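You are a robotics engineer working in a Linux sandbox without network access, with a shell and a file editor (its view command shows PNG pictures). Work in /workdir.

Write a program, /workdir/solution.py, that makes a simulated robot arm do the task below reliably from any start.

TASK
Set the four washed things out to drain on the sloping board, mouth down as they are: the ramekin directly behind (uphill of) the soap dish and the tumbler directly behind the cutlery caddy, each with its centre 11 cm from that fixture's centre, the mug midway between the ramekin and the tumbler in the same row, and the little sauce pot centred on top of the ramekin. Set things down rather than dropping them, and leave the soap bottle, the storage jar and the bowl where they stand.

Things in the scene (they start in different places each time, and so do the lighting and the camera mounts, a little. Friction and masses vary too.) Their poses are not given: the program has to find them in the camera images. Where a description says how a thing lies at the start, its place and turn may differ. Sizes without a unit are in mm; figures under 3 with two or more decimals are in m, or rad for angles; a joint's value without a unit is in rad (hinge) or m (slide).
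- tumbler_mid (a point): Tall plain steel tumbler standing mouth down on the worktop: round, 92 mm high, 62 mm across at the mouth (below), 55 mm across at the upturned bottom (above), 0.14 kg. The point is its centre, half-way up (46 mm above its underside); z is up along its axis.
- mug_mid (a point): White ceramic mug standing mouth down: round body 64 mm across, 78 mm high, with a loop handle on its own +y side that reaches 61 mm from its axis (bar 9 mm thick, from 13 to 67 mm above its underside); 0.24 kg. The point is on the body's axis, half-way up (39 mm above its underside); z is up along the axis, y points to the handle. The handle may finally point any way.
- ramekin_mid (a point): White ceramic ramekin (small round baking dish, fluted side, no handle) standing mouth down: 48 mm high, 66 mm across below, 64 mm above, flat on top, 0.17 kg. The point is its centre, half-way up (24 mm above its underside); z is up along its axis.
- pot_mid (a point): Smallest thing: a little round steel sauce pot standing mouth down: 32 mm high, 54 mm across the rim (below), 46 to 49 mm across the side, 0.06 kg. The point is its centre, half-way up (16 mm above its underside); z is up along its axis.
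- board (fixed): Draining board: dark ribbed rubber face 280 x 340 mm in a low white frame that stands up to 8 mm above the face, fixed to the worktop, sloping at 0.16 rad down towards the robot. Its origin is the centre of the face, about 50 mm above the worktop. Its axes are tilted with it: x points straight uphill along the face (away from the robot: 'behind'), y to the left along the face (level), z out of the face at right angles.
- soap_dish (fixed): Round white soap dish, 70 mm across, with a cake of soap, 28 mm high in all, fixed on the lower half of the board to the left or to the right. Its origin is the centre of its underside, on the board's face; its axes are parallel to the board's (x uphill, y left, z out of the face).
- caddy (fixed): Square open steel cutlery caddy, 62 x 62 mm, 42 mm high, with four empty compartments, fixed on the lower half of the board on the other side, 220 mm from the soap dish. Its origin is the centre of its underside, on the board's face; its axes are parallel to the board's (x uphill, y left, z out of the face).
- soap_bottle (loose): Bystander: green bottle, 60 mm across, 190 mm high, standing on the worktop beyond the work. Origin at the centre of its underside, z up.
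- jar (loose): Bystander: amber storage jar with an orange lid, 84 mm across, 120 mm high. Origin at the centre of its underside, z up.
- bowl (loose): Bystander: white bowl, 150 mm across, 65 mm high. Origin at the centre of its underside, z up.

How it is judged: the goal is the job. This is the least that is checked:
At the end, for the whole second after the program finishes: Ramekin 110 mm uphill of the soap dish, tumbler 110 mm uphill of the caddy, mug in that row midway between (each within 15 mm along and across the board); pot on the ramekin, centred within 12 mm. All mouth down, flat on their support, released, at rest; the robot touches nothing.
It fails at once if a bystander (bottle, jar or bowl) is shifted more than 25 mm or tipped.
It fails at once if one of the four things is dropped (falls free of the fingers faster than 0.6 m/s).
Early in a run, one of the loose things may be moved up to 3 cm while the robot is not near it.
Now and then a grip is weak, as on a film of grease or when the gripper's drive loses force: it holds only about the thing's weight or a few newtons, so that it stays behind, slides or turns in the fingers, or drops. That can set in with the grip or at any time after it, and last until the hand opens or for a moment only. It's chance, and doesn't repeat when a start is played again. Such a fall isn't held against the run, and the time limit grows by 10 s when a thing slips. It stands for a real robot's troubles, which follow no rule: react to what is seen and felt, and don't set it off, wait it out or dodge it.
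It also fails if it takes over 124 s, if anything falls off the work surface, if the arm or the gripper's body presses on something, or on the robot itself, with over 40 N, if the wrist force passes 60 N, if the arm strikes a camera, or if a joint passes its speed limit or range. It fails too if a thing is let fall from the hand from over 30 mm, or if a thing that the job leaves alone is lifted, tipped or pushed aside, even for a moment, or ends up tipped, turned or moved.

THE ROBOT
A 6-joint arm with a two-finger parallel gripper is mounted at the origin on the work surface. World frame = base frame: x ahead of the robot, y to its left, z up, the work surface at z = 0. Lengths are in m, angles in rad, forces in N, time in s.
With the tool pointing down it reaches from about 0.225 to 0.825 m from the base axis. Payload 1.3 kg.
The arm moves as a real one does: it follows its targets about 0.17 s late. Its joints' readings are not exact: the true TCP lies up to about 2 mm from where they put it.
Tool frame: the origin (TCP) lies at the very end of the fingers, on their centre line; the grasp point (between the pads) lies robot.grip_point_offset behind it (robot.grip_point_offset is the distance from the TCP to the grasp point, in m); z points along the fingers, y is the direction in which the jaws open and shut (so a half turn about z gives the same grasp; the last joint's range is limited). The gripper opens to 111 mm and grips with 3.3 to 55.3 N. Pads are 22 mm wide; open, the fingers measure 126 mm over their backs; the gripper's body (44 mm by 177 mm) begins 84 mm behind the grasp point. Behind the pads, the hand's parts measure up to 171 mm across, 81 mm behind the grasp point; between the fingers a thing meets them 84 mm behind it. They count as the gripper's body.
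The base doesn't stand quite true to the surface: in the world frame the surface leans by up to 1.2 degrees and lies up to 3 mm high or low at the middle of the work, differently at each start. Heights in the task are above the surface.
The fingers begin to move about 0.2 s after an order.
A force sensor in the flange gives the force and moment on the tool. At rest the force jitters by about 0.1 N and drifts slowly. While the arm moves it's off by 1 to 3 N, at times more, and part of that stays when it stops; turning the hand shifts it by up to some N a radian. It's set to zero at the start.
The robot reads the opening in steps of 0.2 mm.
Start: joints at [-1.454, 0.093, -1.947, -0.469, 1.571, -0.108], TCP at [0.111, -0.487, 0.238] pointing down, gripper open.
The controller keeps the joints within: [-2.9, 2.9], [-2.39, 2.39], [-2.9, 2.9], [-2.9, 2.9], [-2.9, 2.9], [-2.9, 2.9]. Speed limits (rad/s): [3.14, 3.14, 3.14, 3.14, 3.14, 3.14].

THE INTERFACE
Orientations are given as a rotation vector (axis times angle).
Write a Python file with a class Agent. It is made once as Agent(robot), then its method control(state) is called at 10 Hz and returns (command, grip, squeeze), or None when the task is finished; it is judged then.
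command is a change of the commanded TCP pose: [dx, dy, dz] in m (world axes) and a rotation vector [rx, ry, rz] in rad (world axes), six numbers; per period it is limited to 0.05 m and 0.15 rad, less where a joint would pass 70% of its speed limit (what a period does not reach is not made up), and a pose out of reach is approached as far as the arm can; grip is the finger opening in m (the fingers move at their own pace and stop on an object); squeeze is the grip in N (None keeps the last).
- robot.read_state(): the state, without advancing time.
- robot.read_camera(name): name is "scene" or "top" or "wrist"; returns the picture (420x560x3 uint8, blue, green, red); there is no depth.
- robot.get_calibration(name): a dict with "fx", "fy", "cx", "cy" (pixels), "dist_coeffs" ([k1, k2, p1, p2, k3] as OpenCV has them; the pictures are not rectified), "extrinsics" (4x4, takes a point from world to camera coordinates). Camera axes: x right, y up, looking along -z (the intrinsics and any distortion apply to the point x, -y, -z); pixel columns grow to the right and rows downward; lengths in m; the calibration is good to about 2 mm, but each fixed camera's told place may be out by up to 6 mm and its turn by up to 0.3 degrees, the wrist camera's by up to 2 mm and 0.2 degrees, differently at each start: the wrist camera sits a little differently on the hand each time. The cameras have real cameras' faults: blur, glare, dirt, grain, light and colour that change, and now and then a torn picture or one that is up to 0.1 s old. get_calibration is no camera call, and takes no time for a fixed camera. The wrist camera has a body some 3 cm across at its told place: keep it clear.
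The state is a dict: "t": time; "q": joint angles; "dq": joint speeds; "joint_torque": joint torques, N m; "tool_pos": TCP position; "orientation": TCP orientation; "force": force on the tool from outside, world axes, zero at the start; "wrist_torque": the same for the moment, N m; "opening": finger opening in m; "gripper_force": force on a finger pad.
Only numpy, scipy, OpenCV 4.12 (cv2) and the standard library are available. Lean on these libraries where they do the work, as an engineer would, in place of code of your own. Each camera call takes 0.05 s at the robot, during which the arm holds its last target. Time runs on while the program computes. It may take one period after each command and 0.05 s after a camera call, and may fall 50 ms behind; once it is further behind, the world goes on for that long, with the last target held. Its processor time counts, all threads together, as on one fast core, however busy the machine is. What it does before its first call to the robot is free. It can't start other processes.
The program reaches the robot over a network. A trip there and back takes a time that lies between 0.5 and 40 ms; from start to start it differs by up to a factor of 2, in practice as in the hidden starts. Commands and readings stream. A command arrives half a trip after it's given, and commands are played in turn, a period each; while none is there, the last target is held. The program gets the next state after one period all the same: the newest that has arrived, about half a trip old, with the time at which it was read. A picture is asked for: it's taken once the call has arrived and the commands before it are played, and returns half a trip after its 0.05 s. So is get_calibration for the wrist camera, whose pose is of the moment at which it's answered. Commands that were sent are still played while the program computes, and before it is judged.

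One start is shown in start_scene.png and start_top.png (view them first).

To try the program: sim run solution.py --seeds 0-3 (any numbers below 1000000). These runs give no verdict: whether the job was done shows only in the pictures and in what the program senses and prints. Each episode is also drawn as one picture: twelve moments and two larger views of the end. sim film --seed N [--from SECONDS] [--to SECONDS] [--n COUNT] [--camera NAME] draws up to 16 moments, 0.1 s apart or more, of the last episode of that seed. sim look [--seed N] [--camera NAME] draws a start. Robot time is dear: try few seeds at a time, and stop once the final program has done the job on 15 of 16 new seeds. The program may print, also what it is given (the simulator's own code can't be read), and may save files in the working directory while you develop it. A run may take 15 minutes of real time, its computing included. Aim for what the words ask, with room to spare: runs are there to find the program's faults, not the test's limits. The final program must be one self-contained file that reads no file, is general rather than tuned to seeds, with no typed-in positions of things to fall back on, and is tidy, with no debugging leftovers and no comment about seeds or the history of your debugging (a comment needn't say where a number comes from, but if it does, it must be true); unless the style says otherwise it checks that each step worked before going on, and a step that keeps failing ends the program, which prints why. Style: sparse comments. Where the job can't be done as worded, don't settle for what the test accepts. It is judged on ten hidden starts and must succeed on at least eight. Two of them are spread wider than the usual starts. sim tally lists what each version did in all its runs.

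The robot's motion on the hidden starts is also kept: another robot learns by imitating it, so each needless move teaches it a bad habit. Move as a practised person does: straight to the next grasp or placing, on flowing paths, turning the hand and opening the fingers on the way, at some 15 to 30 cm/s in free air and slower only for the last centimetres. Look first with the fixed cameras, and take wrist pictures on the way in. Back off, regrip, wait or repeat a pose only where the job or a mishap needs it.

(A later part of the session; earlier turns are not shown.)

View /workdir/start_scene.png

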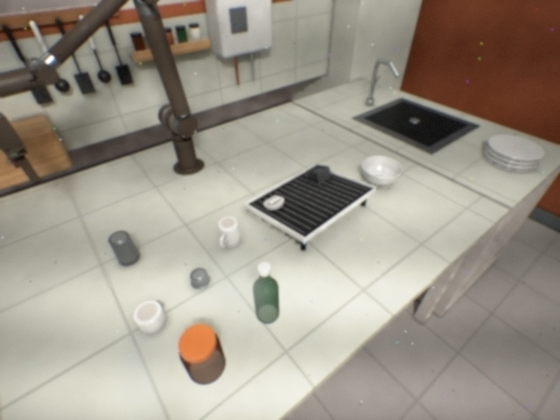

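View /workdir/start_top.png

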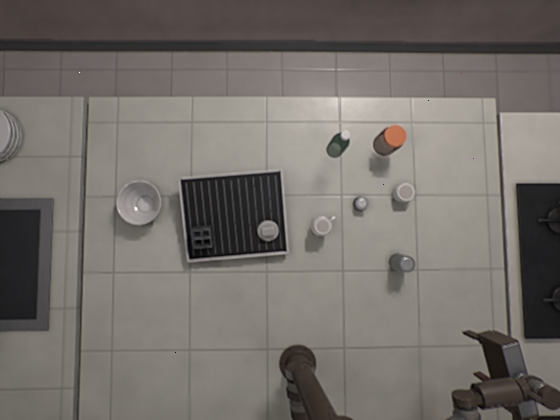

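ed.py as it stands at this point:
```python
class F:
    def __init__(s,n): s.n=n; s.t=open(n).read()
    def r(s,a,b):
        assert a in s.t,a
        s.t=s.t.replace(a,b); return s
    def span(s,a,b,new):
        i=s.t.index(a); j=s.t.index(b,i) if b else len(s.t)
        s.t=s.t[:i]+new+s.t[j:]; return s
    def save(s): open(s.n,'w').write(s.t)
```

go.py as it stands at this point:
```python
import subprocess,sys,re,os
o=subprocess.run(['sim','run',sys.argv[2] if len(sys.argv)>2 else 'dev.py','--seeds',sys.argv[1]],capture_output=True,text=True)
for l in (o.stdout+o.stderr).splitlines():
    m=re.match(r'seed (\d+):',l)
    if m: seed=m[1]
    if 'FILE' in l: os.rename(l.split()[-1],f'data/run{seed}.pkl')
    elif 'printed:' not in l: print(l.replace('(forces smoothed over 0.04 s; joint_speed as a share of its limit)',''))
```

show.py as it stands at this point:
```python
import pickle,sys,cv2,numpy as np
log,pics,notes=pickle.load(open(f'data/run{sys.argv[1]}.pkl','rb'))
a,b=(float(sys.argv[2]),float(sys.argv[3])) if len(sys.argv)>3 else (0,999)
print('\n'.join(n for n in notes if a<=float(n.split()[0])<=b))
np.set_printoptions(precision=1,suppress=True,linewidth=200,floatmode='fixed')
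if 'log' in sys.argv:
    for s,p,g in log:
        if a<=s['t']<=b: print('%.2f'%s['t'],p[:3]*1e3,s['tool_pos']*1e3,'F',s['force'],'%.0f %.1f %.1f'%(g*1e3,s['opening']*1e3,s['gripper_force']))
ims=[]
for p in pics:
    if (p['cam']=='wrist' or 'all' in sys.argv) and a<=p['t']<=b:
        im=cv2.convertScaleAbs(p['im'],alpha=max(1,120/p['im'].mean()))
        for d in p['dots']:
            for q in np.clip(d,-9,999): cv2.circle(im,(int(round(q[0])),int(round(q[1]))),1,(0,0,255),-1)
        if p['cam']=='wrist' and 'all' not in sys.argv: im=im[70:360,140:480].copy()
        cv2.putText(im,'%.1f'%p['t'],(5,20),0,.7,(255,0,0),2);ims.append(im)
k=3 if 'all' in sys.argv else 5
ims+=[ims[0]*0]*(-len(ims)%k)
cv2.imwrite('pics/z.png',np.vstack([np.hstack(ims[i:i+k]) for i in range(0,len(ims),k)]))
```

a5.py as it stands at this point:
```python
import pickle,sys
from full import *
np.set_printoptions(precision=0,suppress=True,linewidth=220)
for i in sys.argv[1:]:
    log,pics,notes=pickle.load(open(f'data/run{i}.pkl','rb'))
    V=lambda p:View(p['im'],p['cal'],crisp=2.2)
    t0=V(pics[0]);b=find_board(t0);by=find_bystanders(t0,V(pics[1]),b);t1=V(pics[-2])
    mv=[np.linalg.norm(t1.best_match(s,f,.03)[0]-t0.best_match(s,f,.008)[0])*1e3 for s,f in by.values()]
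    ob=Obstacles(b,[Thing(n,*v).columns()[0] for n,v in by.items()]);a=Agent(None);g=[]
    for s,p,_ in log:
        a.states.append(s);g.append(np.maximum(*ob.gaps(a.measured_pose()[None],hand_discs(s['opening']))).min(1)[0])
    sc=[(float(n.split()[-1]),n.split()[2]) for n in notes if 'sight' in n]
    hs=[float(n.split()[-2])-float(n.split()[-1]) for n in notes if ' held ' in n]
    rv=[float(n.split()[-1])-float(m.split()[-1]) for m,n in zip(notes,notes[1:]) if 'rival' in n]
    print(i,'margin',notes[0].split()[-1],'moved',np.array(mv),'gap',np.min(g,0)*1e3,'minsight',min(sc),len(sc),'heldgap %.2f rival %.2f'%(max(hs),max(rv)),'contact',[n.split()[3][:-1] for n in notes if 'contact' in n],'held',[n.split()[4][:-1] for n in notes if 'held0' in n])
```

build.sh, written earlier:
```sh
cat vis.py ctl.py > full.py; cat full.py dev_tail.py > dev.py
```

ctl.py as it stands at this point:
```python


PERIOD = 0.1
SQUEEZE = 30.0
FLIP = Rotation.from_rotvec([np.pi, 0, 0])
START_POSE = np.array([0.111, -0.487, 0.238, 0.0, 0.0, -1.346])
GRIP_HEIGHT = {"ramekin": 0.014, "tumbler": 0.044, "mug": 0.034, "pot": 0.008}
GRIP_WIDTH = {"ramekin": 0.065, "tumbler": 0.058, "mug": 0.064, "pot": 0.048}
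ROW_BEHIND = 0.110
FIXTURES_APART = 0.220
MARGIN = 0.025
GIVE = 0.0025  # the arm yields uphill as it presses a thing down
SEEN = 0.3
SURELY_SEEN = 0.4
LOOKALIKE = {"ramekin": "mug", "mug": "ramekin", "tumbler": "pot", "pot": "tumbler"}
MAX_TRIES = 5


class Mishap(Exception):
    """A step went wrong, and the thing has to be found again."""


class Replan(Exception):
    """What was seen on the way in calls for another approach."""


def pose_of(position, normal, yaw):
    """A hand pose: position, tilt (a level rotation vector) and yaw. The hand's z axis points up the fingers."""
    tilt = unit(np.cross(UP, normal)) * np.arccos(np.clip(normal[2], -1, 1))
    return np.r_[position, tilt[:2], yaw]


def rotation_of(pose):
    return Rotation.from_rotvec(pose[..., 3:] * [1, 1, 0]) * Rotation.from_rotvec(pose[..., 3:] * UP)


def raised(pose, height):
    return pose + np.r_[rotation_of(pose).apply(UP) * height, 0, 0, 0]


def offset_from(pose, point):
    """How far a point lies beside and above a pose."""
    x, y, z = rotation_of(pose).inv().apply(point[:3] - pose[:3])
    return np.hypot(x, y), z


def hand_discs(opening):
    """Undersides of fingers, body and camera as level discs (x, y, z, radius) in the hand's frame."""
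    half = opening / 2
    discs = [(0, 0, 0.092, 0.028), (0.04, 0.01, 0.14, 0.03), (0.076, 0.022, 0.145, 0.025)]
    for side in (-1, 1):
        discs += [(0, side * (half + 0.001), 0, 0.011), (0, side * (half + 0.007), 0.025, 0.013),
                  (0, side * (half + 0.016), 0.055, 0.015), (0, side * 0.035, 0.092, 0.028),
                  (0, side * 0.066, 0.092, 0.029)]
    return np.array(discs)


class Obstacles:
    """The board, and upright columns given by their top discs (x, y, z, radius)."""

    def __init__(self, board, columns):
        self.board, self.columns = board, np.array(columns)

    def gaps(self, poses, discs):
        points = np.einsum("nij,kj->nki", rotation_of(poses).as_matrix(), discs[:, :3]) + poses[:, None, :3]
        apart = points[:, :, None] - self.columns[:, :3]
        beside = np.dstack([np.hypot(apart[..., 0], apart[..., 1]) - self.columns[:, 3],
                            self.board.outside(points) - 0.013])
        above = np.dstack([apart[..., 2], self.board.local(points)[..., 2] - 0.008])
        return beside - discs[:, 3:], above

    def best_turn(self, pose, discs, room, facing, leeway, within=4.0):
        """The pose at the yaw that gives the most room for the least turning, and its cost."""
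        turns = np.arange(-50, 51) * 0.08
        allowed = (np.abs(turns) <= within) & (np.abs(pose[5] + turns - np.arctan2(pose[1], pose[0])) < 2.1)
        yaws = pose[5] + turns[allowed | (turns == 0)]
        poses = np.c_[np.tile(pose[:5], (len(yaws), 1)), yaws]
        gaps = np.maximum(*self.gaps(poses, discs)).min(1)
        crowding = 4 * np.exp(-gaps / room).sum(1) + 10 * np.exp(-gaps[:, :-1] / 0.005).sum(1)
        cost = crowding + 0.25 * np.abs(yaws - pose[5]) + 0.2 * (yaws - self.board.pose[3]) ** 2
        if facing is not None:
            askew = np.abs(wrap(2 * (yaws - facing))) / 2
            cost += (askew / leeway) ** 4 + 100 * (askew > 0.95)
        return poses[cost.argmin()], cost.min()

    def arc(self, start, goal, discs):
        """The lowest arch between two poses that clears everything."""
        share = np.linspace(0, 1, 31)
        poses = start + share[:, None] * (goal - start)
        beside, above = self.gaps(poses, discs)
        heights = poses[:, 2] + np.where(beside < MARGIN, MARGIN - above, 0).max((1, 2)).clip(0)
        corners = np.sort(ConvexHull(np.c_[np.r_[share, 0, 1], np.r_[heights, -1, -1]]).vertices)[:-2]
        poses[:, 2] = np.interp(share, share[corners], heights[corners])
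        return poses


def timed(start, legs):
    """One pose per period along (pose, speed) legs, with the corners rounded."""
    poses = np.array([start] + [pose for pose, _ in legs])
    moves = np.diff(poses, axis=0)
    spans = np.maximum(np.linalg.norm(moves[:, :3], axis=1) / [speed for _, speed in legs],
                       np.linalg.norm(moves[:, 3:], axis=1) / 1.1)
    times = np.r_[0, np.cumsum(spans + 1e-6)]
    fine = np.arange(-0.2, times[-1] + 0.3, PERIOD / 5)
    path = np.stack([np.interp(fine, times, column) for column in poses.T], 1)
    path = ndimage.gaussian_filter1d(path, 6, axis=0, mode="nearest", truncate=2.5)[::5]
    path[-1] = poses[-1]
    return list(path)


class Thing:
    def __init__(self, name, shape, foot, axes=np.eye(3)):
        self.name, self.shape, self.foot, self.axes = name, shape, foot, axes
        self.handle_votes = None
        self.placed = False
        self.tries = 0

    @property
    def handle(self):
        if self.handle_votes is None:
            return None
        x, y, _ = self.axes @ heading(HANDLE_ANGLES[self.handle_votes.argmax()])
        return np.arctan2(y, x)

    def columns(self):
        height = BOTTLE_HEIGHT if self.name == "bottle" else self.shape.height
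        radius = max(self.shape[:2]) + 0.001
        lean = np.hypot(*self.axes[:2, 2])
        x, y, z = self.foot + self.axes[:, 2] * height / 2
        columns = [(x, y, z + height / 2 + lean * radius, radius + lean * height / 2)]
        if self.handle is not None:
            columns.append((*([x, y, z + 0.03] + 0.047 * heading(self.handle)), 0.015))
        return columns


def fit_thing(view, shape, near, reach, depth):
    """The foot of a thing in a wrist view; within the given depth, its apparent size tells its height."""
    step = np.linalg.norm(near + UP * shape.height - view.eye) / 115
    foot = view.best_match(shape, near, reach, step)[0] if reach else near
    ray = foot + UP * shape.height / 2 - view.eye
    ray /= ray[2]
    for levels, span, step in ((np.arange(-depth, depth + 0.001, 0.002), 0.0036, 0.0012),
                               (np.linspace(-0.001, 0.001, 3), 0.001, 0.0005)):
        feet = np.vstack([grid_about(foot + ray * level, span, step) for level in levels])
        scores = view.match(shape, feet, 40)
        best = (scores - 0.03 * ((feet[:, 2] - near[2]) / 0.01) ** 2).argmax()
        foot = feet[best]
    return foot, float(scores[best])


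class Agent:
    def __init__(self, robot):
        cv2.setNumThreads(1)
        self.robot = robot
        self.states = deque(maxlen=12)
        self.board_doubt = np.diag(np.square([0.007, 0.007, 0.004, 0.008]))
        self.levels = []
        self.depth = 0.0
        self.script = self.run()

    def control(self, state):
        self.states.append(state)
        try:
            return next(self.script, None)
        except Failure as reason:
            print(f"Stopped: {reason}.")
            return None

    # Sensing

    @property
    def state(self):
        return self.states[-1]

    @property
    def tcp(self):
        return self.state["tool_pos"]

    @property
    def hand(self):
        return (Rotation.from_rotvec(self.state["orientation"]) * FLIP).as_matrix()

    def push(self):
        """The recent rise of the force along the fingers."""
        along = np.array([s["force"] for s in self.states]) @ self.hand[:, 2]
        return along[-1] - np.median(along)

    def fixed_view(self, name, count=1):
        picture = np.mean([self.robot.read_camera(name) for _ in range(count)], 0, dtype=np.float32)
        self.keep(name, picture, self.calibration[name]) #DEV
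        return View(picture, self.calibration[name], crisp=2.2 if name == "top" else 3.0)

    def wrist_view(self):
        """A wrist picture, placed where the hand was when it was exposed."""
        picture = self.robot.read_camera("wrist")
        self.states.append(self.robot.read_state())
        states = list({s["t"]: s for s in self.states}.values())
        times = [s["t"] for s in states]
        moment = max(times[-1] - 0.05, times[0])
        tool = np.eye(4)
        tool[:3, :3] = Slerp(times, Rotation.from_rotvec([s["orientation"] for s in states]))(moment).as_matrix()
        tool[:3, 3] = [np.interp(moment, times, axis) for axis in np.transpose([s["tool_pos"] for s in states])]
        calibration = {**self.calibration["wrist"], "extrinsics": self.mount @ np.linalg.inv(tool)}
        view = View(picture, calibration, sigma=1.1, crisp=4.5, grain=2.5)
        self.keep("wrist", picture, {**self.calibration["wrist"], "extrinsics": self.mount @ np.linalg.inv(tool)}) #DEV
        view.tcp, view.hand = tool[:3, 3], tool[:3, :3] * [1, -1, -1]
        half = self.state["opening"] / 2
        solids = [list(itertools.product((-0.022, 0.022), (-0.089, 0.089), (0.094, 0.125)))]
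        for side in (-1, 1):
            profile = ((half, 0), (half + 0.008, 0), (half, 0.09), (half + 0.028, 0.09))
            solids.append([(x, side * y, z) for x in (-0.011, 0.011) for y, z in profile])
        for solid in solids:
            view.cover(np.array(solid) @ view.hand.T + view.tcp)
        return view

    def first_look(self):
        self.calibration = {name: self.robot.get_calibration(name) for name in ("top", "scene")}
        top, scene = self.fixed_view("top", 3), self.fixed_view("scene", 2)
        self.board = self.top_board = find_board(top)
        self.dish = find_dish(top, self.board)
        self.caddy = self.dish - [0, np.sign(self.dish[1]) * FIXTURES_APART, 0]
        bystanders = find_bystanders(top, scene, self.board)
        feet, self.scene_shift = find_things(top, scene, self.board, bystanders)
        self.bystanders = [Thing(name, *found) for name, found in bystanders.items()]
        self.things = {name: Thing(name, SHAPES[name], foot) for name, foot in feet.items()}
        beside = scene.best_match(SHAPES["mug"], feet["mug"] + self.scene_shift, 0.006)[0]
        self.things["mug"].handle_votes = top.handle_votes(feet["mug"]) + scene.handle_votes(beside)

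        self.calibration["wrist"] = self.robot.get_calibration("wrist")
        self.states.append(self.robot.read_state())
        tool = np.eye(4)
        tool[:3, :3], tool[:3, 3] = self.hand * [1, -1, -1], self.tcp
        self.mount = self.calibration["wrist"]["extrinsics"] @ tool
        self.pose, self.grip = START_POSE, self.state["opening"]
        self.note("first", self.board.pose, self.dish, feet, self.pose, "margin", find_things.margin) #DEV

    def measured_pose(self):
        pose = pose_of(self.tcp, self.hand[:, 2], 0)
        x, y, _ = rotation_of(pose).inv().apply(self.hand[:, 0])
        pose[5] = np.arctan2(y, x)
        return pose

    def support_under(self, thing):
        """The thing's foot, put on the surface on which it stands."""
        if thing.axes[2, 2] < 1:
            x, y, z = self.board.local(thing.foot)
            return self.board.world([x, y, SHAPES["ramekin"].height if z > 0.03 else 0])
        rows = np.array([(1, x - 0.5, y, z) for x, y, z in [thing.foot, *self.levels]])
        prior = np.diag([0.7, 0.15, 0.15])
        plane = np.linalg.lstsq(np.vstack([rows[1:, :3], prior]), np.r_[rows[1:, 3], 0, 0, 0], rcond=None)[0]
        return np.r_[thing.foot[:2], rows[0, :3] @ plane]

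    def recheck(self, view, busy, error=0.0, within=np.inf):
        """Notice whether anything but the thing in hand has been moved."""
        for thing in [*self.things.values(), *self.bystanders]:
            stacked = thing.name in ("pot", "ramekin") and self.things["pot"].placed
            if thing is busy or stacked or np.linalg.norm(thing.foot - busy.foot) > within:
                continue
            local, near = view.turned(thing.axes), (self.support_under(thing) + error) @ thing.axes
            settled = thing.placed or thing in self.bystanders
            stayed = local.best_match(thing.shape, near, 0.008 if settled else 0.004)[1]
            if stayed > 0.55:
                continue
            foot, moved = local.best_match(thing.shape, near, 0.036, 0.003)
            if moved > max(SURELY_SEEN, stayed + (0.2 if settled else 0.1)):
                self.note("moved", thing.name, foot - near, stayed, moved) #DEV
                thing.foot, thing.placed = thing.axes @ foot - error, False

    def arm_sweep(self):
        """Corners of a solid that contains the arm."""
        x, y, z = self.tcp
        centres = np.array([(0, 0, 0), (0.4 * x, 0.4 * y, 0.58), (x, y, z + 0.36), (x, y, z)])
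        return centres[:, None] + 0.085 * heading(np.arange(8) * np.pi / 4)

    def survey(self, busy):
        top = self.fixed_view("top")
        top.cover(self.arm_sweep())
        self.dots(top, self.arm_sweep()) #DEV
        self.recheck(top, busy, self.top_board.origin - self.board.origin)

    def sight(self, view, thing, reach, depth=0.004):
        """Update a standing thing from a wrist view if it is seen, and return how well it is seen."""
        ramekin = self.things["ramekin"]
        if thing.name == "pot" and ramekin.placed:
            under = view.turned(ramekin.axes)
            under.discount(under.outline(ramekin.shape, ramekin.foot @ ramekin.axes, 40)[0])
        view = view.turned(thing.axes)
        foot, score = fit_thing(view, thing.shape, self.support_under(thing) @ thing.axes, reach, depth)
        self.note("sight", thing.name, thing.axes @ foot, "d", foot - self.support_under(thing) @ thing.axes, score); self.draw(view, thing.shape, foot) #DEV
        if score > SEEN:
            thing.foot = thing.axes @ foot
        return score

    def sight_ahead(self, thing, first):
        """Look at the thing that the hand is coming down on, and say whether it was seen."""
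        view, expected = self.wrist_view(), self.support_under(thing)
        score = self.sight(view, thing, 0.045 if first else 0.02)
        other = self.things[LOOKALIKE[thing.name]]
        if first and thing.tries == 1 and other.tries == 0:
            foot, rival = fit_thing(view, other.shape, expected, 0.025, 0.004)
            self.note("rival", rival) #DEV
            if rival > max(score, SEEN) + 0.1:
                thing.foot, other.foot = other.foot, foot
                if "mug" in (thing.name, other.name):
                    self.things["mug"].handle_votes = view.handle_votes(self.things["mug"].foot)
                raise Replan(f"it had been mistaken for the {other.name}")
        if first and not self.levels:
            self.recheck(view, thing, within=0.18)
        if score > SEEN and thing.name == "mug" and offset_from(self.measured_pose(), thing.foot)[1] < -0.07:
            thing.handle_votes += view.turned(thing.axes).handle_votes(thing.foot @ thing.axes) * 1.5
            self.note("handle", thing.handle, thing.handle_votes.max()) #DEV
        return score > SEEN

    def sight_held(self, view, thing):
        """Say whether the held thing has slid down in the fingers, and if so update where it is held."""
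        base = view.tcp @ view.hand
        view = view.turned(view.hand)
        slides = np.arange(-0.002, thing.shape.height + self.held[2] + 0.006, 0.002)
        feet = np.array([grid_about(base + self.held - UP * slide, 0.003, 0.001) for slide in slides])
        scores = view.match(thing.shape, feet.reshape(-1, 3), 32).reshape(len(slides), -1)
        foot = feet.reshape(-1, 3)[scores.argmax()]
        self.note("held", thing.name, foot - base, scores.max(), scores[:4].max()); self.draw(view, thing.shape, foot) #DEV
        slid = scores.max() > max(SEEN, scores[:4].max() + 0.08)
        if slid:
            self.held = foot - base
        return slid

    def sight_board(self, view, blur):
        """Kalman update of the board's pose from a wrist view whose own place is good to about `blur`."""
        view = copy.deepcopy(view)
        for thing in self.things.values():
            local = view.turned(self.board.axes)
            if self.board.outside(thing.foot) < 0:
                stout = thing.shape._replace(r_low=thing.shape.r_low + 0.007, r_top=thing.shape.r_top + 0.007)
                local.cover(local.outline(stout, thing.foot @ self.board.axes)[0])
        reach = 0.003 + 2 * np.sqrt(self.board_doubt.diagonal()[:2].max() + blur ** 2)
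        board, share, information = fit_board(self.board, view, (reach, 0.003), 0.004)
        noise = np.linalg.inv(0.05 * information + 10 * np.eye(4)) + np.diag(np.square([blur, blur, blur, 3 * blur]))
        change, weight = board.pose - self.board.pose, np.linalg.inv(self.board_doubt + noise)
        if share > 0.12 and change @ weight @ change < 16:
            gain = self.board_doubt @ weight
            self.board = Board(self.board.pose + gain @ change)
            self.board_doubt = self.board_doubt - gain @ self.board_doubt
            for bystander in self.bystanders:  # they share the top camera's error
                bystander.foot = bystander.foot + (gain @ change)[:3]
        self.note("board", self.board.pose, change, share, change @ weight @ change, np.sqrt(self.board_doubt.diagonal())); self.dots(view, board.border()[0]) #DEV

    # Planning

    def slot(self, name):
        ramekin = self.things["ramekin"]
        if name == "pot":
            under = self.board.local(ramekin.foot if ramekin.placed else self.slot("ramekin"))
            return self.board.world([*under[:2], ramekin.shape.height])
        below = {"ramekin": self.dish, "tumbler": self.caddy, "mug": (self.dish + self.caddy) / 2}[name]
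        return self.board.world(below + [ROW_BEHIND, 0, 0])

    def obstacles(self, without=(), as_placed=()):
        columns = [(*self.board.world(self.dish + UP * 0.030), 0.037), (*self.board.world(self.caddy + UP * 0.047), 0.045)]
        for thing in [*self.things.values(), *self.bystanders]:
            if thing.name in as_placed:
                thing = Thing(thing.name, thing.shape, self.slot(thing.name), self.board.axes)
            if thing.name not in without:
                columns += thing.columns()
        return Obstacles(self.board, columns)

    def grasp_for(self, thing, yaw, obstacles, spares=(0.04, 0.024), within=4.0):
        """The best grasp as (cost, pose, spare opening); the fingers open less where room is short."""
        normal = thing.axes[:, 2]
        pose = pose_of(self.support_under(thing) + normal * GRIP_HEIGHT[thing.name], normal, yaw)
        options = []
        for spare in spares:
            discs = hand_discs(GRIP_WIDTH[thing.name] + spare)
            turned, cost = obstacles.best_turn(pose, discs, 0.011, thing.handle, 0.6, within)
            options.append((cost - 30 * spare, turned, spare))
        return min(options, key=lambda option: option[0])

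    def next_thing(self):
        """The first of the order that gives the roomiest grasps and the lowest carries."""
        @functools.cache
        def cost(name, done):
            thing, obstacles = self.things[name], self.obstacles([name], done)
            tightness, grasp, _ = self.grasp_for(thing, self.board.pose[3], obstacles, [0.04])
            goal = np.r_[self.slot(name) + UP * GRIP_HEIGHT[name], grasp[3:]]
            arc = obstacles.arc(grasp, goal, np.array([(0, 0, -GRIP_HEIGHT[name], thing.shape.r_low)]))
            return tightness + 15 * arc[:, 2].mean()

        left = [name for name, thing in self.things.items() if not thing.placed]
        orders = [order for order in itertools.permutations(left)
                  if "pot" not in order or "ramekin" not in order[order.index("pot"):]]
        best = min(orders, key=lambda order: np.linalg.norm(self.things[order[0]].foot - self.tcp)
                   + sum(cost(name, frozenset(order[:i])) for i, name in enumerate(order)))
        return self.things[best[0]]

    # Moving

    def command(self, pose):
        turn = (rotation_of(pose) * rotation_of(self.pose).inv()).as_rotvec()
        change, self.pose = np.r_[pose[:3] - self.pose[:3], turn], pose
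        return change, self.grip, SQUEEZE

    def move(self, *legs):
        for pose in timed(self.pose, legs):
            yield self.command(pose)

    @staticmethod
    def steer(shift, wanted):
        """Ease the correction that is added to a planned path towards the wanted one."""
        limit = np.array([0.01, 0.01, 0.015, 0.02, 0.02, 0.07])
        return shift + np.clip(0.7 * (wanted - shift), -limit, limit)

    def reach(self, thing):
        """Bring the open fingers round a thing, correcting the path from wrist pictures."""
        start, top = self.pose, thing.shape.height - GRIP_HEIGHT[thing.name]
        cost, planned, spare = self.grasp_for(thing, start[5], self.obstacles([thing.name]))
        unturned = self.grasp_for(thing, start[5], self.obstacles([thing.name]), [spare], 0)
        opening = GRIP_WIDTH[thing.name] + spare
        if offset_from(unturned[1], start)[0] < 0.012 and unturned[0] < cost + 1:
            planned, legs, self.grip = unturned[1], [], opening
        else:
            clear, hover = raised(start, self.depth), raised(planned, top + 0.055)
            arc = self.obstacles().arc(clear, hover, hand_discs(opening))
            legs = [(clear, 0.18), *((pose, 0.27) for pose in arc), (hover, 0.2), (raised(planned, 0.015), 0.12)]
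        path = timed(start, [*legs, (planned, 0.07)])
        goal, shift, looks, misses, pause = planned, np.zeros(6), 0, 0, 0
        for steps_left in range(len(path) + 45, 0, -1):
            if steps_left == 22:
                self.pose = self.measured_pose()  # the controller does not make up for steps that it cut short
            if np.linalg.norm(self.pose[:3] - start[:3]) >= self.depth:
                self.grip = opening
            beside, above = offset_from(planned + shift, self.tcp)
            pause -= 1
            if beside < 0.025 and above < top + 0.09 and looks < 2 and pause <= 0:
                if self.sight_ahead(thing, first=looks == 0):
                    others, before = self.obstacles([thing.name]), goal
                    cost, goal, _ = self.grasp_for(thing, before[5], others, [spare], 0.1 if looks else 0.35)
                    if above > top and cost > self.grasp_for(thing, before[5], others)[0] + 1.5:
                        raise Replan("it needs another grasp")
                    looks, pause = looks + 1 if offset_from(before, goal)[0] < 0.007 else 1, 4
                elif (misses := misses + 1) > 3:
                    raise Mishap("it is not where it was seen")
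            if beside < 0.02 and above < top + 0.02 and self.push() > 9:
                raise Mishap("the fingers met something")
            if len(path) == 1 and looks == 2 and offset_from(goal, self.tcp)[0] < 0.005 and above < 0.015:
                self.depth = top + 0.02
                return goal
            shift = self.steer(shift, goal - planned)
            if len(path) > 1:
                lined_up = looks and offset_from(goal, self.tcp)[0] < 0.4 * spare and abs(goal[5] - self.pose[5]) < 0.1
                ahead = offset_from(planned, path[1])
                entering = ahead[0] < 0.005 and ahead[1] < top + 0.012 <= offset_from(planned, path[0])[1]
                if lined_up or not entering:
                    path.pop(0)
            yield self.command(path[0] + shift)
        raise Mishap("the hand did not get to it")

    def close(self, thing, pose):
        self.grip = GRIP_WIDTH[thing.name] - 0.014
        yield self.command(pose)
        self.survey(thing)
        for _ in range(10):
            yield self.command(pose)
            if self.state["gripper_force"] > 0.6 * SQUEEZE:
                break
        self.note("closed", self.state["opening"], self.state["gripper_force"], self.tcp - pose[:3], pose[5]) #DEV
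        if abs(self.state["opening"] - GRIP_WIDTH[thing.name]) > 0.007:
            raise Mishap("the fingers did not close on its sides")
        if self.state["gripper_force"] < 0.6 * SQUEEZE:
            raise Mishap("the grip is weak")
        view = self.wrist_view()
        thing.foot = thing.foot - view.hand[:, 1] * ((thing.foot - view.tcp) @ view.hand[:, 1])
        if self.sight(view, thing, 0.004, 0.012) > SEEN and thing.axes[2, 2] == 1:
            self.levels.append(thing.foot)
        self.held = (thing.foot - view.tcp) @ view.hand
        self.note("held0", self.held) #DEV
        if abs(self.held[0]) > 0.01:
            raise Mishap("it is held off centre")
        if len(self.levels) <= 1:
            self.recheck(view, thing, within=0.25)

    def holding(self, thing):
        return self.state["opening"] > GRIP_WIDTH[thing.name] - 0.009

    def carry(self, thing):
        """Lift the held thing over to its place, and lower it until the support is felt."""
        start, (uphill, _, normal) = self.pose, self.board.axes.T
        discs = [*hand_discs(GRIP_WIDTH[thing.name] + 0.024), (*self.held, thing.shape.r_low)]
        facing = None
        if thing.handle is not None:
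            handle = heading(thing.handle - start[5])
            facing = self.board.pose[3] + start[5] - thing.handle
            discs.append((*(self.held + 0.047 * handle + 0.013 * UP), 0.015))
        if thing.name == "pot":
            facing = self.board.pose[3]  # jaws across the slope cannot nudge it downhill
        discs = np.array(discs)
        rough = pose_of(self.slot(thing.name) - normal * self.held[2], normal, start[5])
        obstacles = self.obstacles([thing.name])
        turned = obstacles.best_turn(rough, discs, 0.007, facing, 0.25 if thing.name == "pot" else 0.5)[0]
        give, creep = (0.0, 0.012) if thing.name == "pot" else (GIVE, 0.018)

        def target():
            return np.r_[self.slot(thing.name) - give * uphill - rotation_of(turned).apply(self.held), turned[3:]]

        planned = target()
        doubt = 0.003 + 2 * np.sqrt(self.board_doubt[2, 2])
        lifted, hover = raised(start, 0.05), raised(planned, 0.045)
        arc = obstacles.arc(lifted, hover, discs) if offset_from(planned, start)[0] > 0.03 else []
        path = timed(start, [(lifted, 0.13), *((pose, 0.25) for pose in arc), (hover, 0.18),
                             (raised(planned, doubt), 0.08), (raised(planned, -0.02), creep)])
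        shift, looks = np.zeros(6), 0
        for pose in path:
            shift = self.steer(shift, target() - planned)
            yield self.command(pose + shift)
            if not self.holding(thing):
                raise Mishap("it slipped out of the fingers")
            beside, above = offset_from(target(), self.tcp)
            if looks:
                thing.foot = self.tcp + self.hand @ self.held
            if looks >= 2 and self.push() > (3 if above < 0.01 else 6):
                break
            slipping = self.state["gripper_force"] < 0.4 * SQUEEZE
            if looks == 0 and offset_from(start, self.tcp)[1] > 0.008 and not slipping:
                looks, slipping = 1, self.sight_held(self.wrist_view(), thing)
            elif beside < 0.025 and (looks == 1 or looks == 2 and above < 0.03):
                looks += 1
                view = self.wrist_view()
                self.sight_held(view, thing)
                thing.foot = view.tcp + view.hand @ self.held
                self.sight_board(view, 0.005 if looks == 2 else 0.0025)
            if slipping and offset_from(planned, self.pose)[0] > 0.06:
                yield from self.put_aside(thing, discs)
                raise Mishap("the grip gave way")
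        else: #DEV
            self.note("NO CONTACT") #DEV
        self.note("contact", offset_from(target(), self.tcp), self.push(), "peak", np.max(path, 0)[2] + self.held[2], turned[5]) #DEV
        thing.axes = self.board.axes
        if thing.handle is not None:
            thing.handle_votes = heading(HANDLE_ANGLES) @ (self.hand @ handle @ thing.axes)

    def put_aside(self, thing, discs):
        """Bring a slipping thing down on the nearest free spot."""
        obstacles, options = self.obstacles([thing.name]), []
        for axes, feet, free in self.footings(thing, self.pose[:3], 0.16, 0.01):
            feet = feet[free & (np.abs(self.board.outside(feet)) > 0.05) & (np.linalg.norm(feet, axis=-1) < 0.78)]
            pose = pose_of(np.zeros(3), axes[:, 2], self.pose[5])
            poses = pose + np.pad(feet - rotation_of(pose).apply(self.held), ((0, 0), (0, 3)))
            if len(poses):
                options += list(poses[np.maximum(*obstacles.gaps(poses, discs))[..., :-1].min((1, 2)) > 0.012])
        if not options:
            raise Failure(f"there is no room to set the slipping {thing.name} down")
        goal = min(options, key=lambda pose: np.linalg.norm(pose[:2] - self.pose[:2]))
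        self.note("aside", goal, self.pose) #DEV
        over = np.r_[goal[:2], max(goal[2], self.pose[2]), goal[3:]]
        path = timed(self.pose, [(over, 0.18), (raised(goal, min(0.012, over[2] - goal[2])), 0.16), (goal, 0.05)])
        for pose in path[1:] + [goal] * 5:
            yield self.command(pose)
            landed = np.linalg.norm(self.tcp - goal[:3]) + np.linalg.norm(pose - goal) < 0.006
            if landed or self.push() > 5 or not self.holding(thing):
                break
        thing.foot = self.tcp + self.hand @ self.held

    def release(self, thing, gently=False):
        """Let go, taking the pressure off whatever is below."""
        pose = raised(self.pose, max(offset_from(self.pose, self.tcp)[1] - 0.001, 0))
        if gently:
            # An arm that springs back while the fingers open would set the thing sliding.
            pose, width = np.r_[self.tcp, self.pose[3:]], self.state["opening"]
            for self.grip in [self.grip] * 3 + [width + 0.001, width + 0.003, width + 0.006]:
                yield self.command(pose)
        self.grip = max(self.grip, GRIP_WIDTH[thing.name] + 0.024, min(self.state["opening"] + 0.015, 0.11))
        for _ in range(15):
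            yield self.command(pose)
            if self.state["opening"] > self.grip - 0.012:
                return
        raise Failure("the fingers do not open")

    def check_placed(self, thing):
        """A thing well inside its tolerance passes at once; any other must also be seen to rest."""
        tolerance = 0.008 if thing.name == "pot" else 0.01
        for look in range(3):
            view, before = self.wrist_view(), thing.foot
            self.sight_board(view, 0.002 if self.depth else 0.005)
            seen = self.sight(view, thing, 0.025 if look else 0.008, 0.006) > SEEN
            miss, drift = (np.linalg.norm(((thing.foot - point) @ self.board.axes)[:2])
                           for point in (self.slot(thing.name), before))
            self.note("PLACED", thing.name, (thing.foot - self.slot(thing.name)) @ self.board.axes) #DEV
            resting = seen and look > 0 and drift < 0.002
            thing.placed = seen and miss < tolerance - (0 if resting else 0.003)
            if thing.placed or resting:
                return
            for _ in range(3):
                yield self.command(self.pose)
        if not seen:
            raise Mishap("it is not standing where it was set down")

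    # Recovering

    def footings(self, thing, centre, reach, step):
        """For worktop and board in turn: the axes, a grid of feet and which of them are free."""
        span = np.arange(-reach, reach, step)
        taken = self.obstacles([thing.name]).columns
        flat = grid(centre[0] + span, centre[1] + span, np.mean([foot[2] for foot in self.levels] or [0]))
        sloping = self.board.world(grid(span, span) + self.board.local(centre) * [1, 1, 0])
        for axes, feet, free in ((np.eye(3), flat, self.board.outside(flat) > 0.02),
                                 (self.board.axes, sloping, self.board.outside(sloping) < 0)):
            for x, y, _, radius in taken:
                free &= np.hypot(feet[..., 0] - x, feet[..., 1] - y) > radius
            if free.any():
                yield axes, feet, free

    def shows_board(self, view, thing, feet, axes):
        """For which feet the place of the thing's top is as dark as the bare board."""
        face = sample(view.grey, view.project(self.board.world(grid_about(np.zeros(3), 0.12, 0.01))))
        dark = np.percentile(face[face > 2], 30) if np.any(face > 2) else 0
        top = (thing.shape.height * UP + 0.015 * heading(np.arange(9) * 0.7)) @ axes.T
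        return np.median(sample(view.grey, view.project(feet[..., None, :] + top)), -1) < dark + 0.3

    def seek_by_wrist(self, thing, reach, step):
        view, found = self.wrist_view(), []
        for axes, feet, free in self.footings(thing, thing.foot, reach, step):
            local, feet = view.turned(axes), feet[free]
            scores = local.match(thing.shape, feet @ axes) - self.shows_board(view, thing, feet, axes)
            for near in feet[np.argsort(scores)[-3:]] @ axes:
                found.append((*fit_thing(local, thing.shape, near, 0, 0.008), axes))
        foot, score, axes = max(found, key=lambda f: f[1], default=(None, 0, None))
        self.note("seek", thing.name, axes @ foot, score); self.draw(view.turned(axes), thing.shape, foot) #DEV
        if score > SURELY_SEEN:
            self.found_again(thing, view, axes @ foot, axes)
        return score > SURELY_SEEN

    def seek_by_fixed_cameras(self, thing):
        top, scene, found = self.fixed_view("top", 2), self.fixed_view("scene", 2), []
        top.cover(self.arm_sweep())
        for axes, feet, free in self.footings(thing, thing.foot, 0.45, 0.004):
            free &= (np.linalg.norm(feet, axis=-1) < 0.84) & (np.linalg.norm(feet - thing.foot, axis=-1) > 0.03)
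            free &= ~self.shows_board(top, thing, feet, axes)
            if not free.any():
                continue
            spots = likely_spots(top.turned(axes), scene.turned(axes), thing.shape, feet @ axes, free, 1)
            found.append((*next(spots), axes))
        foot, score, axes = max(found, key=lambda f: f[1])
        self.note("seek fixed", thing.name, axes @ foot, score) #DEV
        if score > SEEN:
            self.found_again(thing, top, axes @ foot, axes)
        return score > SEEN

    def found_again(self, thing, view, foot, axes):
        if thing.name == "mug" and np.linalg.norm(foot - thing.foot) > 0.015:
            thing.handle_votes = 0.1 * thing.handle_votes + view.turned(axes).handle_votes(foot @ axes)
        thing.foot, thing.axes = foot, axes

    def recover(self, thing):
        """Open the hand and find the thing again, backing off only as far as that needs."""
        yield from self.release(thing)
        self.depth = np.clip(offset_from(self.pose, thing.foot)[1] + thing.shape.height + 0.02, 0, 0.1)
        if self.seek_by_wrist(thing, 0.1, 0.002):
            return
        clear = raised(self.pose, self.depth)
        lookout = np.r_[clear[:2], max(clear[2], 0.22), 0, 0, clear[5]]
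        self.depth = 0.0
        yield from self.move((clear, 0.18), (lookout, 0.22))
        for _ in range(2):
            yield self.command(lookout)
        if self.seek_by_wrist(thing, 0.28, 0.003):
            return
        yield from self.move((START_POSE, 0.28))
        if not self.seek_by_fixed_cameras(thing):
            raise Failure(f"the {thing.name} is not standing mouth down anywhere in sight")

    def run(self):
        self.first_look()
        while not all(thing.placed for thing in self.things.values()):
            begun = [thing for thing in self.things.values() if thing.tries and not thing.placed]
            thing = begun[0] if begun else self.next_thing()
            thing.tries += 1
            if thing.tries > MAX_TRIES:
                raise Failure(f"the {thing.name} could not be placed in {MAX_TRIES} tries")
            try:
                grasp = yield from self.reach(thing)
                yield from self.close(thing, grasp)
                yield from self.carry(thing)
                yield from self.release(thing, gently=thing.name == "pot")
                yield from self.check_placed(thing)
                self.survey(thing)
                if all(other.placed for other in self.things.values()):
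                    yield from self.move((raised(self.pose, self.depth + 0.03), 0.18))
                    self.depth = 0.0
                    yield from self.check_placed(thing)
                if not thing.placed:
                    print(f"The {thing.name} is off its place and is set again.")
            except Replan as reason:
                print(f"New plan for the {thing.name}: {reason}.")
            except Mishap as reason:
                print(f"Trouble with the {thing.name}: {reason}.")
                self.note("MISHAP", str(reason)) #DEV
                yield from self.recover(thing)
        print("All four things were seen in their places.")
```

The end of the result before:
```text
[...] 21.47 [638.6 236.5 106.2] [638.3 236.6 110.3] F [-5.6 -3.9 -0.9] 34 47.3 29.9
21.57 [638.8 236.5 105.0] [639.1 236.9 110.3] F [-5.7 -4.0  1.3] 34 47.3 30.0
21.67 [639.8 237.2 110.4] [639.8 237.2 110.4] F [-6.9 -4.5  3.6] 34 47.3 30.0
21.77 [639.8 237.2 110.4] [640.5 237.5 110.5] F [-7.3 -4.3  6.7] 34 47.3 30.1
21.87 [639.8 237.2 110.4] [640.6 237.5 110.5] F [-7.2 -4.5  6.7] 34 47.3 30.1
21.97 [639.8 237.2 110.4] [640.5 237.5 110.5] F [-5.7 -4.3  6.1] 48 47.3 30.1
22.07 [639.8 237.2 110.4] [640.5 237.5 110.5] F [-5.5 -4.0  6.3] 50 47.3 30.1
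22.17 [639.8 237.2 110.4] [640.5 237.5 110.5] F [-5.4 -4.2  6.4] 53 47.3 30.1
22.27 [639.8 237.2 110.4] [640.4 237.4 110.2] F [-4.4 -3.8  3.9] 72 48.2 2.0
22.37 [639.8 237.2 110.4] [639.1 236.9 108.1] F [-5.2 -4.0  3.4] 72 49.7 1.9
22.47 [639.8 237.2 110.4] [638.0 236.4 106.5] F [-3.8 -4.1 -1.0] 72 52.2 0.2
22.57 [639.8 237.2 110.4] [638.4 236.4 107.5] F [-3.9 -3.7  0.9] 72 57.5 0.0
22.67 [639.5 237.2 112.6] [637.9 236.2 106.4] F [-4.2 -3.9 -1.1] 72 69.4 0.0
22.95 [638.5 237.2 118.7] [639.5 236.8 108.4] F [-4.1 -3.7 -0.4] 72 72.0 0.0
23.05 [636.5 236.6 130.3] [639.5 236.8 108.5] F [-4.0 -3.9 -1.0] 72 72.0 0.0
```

```bash
cd /workdir; python3 - <<'E'
from ed import F
c=F('ctl.py')
c.r('''            pose, width = np.r_[self.tcp, self.pose[3:]], self.state["opening"]
            for self.grip in [self.grip] * 3 + [width + 0.001, width + 0.003, width + 0.006]:
''','''            pose, width = raised(pose, 0.0045), self.state["opening"]
            for grip in [self.grip] * 2 + [width + 0.001, width + 0.003, width + 0.006]:
                self.grip = grip
''').save()
E
sh build.sh; python3 go.py 19-20 | grep -vE "drawn|All four"; for s in 19 20; do t=$(python3 show.py $s | grep "PLACED pot" | head -1| cut -d' ' -f1); python3 show.py $s $(python3 -c "print($t-1.4,$t+.1)") log | grep -v board; done; python3 show.py 21 23 26.5 all
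```

View /workdir/pics/z.png

```text
seed 19: ran (45.0 s, 0.71 s of it while the program computed)
  peaks : {'wrist_N': 22.68, 'joint_speed': 0.38}
seed 20: ran (41.05 s, 0.75 s of it while the program computed)
  peaks : {'wrist_N': 11.85, 'joint_speed': 0.4}
2 run
21.33 contact [1.9 1.0] 3.547 peak 0.146 -0.386
22.32 sight pot [530.4 396.8 106.2] d [-4.1 -3.6 1.0] 0.637
22.32 PLACED pot [-3.2 -1.9 1.0]
20.93 [531.9 396.7 117.7] [531.4 397.3 122.0] F [-0.2  0.7 -1.0] 34 46.8 29.9
21.03 [532.1 396.7 116.5] [531.4 397.4 120.7] F [-0.9  0.5 -1.6] 34 46.8 29.9
21.13 [532.3 396.7 115.4] [531.5 397.4 119.4] F [-0.1  0.5 -1.3] 34 46.8 29.9
21.23 [532.5 396.6 114.2] [532.1 397.9 119.3] F [-1.2  1.2 -0.2] 34 46.8 30.0
21.33 [531.1 396.9 122.6] [532.8 398.3 119.2] F [-1.9  0.4  2.1] 34 46.8 30.0
21.43 [531.1 396.9 122.6] [533.6 398.5 119.3] F [-2.4 -0.1  4.2] 34 46.8 30.1
21.53 [531.1 396.9 122.6] [533.5 398.4 119.3] F [-1.3  0.7  3.9] 48 46.8 30.1
21.63 [531.1 396.9 122.6] [532.6 397.9 119.2] F [-1.6  1.0  5.2] 50 46.8 30.1
21.73 [531.1 396.9 122.6] [532.1 397.6 119.2] F [-0.6  1.0  4.5] 53 46.8 30.1
21.83 [531.1 396.9 122.6] [531.7 397.1 118.6] F [-0.1  1.2  1.7] 72 47.7 2.9
21.93 [531.1 396.9 122.6] [530.0 395.1 115.1] F [-0.3 -0.1 -2.1] 72 49.3 0.0
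22.03 [531.1 396.9 122.6] [530.5 394.9 116.6] F [-0.6  1.0 -0.6] 72 52.0 0.0
22.13 [531.1 396.9 122.6] [530.3 394.9 118.0] F [-0.8  0.7 -2.5] 72 58.2 0.0
22.23 [530.8 396.9 124.8] [530.7 395.1 119.8] F [-0.2  1.0 -2.2] 72 69.6 0.0
19.91 contact [1.9 -3.5] 4.941 peak 0.145 -0.146
20.90 sight pot [637.9 238.1 104.8] d [-2.4 -1.1 -1.0] 0.607
20.90 PLACED pot [-0.6 -0.5 -1.0]
19.51 [637.7 237.2 111.5] [637.5 237.1 115.6] F [-4.9 -3.8 -0.4] 34 47.1 29.9
19.61 [637.9 237.2 110.3] [637.7 237.1 114.4] F [-4.4 -3.5 -0.9] 34 47.1 29.9
19.71 [638.1 237.2 109.1] [637.8 237.2 113.2] F [-3.7 -3.9 -1.3] 34 47.1 29.9
19.81 [638.3 237.2 107.9] [638.5 237.5 113.0] F [-5.3 -3.8  0.9] 34 47.1 30.0
19.91 [636.9 237.1 116.3] [639.2 237.7 113.1] F [-6.8 -4.2  3.8] 34 47.1 30.1
20.01 [636.9 237.1 116.3] [640.0 237.9 113.2] F [-6.9 -4.2  6.2] 34 47.1 30.2
20.11 [636.9 237.1 116.3] [640.0 237.9 113.2] F [-6.3 -4.1  6.0] 48 47.1 30.1
20.21 [636.9 237.1 116.3] [639.3 237.7 113.1] F [-5.0 -3.7  5.1] 50 47.1 30.1
20.31 [636.9 237.1 116.3] [638.7 237.7 113.0] F [-4.6 -3.3  5.2] 53 47.1 30.1
20.41 [636.9 237.1 116.3] [638.5 237.6 112.9] F [-4.6 -3.9  4.9] 72 47.9 3.9
20.51 [636.9 237.1 116.3] [636.2 236.7 109.4] F [-4.5 -4.3 -1.1] 72 49.5 0.0
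20.61 [636.9 237.1 116.3] [636.5 236.9 110.7] F [-3.7 -3.8  0.1] 72 52.0 0.0
20.71 [636.9 237.1 116.3] [636.1 236.5 111.4] F [-5.0 -4.7 -1.6] 72 57.3 0.0
20.81 [636.6 237.1 118.5] [636.4 236.8 113.5] F [-4.4 -4.1 -1.7] 72 69.1 0.0
23.41 sight mug [701.3 -126.2 -1.2] d [-4.7 -6.2 -3.0] 0.642
23.41 handle 2.793 0.544
23.88 sight mug [698.9 -128.6 -3.2] d [-2.4 -2.5 -5.0] 0.660
23.88 handle 2.793 0.876
25.16 closed 0.063 29.999 [0.5 -0.1 0.6] 0.574
25.23 sight mug [697.9 -130.0 -6.1] d [-1.2 -1.0 -8.0] 0.509
25.23 held0 [-2.0 -0.2 -42.6]
26.02 held mug [-1.0 0.8 -40.6] 0.418 0.418
```

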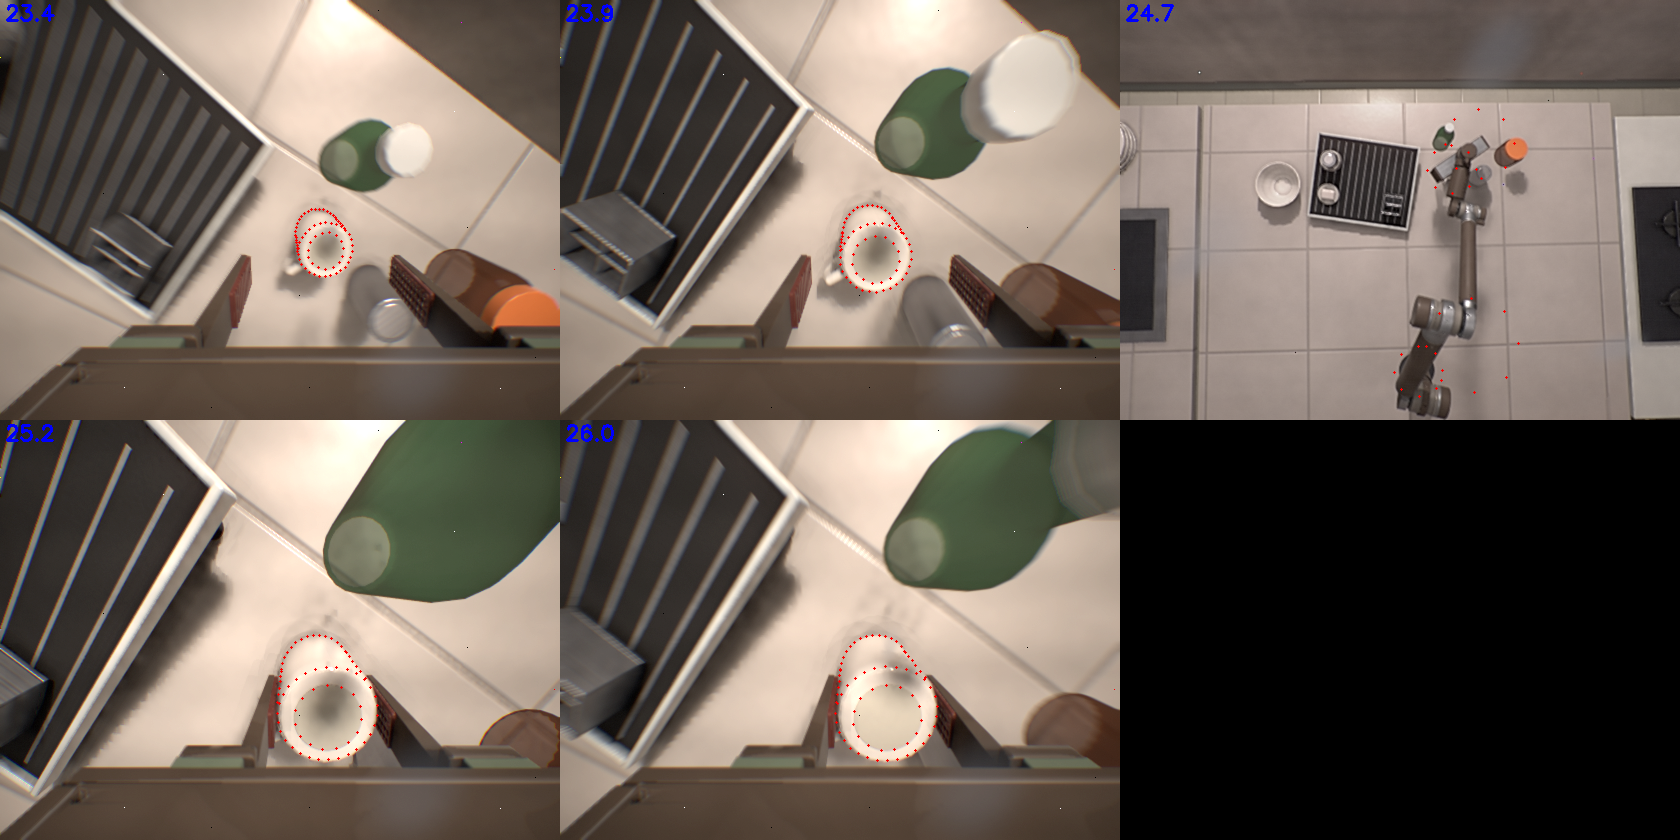

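```bash
cd /workdir; python3 - <<'E'
from ed import F
c=F('ctl.py')
c.r("raised(pose, 0.0045)","raised(pose, 0.009)").r("pose[0])) < 2.1)","pose[0])) < 2.55)").r("(0.0, 0.012) if","(-0.001, 0.012) if").save()
E
sh build.sh; python3 go.py 19-21 | grep -vE "drawn|All four"; for s in 19 20 21; do t=$(python3 show.py $s | grep "PLACED pot" | head -1| cut -d' ' -f1); python3 show.py $s $(python3 -c "print($t-1.2,$t+.1)") log | grep -v board; done; python3 a5.py 21; python3 show.py 21 | grep closed; sed -n '/^class Agent/,$p' ctl.py | grep -v '#DEV' | sed -n '1,400p' | awk 'length>120'
```

```text
seed 19: ran (45.78 s, 0.48 s of it while the program computed)
  peaks : {'wrist_N': 21.26, 'joint_speed': 0.38}
seed 20: ran (59.61 s, 0.56 s of it while the program computed)
  peaks : {'wrist_N': 13.3, 'joint_speed': 0.38}
    The pot is off its place and is set again.
    The pot is off its place and is set again.
seed 21: ran (42.72 s, 0.78 s of it while the program computed)
  peaks : {'wrist_N': 11.65, 'joint_speed': 0.31}
3 run
21.31 contact [2.1 -0.9] 4.388 peak 0.146 3.134
22.29 sight pot [532.1 395.6 105.9] d [-4.2 -4.1 -2.0] 0.555
22.29 PLACED pot [-1.6 -2.6 -2.0]
22.29 moved tumbler [-3.0 -9.0 0.0] 0.476 0.627
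21.11 [532.9 399.9 114.8] [532.3 400.8 119.4] F [ 0.7 -1.6  0.1] 34 46.8 30.0
21.21 [533.1 399.8 113.7] [533.2 400.9 119.2] F [-0.5 -0.8  1.2] 34 46.8 30.0
21.31 [531.0 400.2 126.9] [534.0 401.1 119.2] F [-1.3 -1.2  3.1] 34 46.8 30.1
21.41 [531.0 400.2 126.9] [534.6 401.4 119.3] F [-1.6 -1.3  5.8] 34 46.8 30.2
21.51 [531.0 400.2 126.9] [534.3 401.2 119.3] F [1.5 0.2 4.7] 48 46.8 30.1
21.61 [531.0 400.2 126.9] [531.7 399.2 119.1] F [ 0.4 -0.6  1.8] 50 46.8 30.0
21.71 [531.0 400.2 126.9] [530.5 398.0 119.4] F [ 1.2 -1.0 -1.3] 53 46.8 30.0
21.81 [531.0 400.2 126.9] [530.0 397.7 120.1] F [ 1.2 -0.8 -2.4] 72 47.7 2.5
21.91 [531.0 400.2 126.9] [530.4 397.9 122.6] F [ 1.5 -1.3 -1.2] 72 49.3 0.0
22.01 [531.0 400.2 126.9] [530.5 398.0 124.0] F [ 1.5 -1.9 -1.7] 72 52.0 0.0
22.11 [531.0 400.2 126.9] [530.6 398.1 124.9] F [ 1.0 -1.2 -2.0] 72 58.2 0.0
22.21 [530.6 400.3 129.1] [530.8 398.2 125.5] F [ 1.6 -1.3 -2.5] 72 69.6 0.0
19.92 contact [1.5 -3.4] 3.611 peak 0.145 2.894
20.91 sight pot [640.2 239.7 103.7] d [-2.2 3.0 -3.0] 0.278
20.91 PLACED pot [2.5 0.2 -3.5]
19.72 [638.9 237.8 109.5] [638.7 237.8 113.6] F [ 6.6 -5.7  0.2] 34 47.1 29.9
19.82 [639.1 237.8 108.3] [639.2 237.9 113.0] F [ 5.7 -6.3  1.8] 34 47.1 29.9
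19.92 [637.1 237.8 120.6] [639.9 238.0 112.9] F [ 4.8 -6.1  4.5] 34 47.1 30.0
20.02 [637.1 237.8 120.6] [640.6 238.0 113.0] F [ 4.4 -5.9  6.4] 34 47.1 30.0
20.12 [637.1 237.8 120.6] [640.2 237.9 112.8] F [ 5.9 -5.3  6.0] 48 47.1 30.0
20.22 [637.1 237.8 120.6] [637.5 236.6 112.4] F [ 5.7 -5.9  1.6] 50 47.1 30.0
20.32 [637.1 237.8 120.6] [636.1 237.1 113.0] F [ 6.1 -6.0  0.7] 53 47.1 29.9
20.42 [637.1 237.8 120.6] [635.8 238.9 115.5] F [ 5.6 -5.1  0.3] 72 47.9 2.2
20.52 [637.1 237.8 120.6] [636.4 237.9 117.7] F [ 5.8 -6.6  1.0] 72 49.5 0.0
20.62 [637.1 237.8 120.6] [636.8 237.1 119.1] F [ 5.9 -6.3  0.7] 72 52.0 0.0
20.72 [637.1 237.8 120.6] [636.7 237.3 119.7] F [ 5.3 -6.9  0.2] 72 57.3 0.0
20.82 [637.1 237.8 120.6] [636.6 237.9 119.9] F [ 6.2 -6.2 -0.1] 72 69.1 0.0
21.01 [637.1 237.8 120.6] [636.6 237.8 120.2] F [ 6.0 -6.1  0.3] 72 72.0 0.0
20.33 contact [2.3 -4.9] 4.063 peak 0.146 -0.306
21.32 sight pot [720.4 273.7 101.4] d [-3.4 -1.5 -4.0] 0.609
21.32 PLACED pot [-0.2 -0.8 -4.0]
20.13 [721.5 272.5 102.9] [721.9 272.4 107.7] F [-1.1  0.3  0.7] 34 47.3 29.9
20.23 [721.7 272.5 101.7] [722.5 272.7 107.6] F [-1.8  0.2  2.4] 34 47.3 30.0
20.33 [719.6 272.9 115.2] [723.1 273.0 107.6] F [-2.2 -0.2  4.0] 34 47.3 30.0
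20.43 [719.6 272.9 115.2] [723.5 273.3 107.7] F [-2.0 -0.5  5.8] 34 47.3 30.1
20.53 [719.6 272.9 115.2] [723.1 273.2 107.6] F [0.1 0.7 6.0] 48 47.3 30.0
20.63 [719.6 272.9 115.2] [720.7 273.0 107.4] F [0.5 0.4 3.5] 50 47.3 30.0
20.73 [719.6 272.9 115.2] [719.1 272.9 107.3] F [0.0 0.8 0.3] 53 47.3 29.9
20.83 [719.6 272.9 115.2] [718.6 272.6 108.0] F [ 0.1  1.0 -0.9] 72 48.2 3.0
20.93 [719.6 272.9 115.2] [719.2 272.8 111.4] F [ 0.5  0.7 -0.2] 72 49.7 0.0
21.03 [719.6 272.9 115.2] [719.4 272.8 113.5] F [-0.2  1.7 -0.1] 72 52.6 0.0
21.13 [719.6 272.9 115.2] [719.7 272.4 114.5] F [-0.0  1.5  0.3] 72 59.5 0.0
21.23 [719.2 272.9 117.4] [719.8 272.1 114.9] F [ 0.2  1.3 -0.3] 72 70.0 0.0
21 margin 0.638 moved [0. 0. 0.] gap [46. 24. 84. -8.] minsight (0.426, 'ramekin') 17 heldgap 0.01 rival -0.20 contact ['-7.0', '-4.9', '-1.4', '-3.0'] held ['-11.6', '-6.5', '-38.6', '-47.6']
4.63 closed 0.065 29.948 [-0.1 -1.1 0.6] -0.786
15.14 closed 0.047 29.931 [0.5 -0.3 0.5] -0.706
26.02 closed 0.063 29.992 [0.9 1.6 0.6] -2.706
35.93 closed 0.058 29.955 [0.5 -0.4 0.6] -0.466
        columns = [(*self.board.world(self.dish + UP * 0.030), 0.037), (*self.board.world(self.caddy + UP * 0.047), 0.045)]
```

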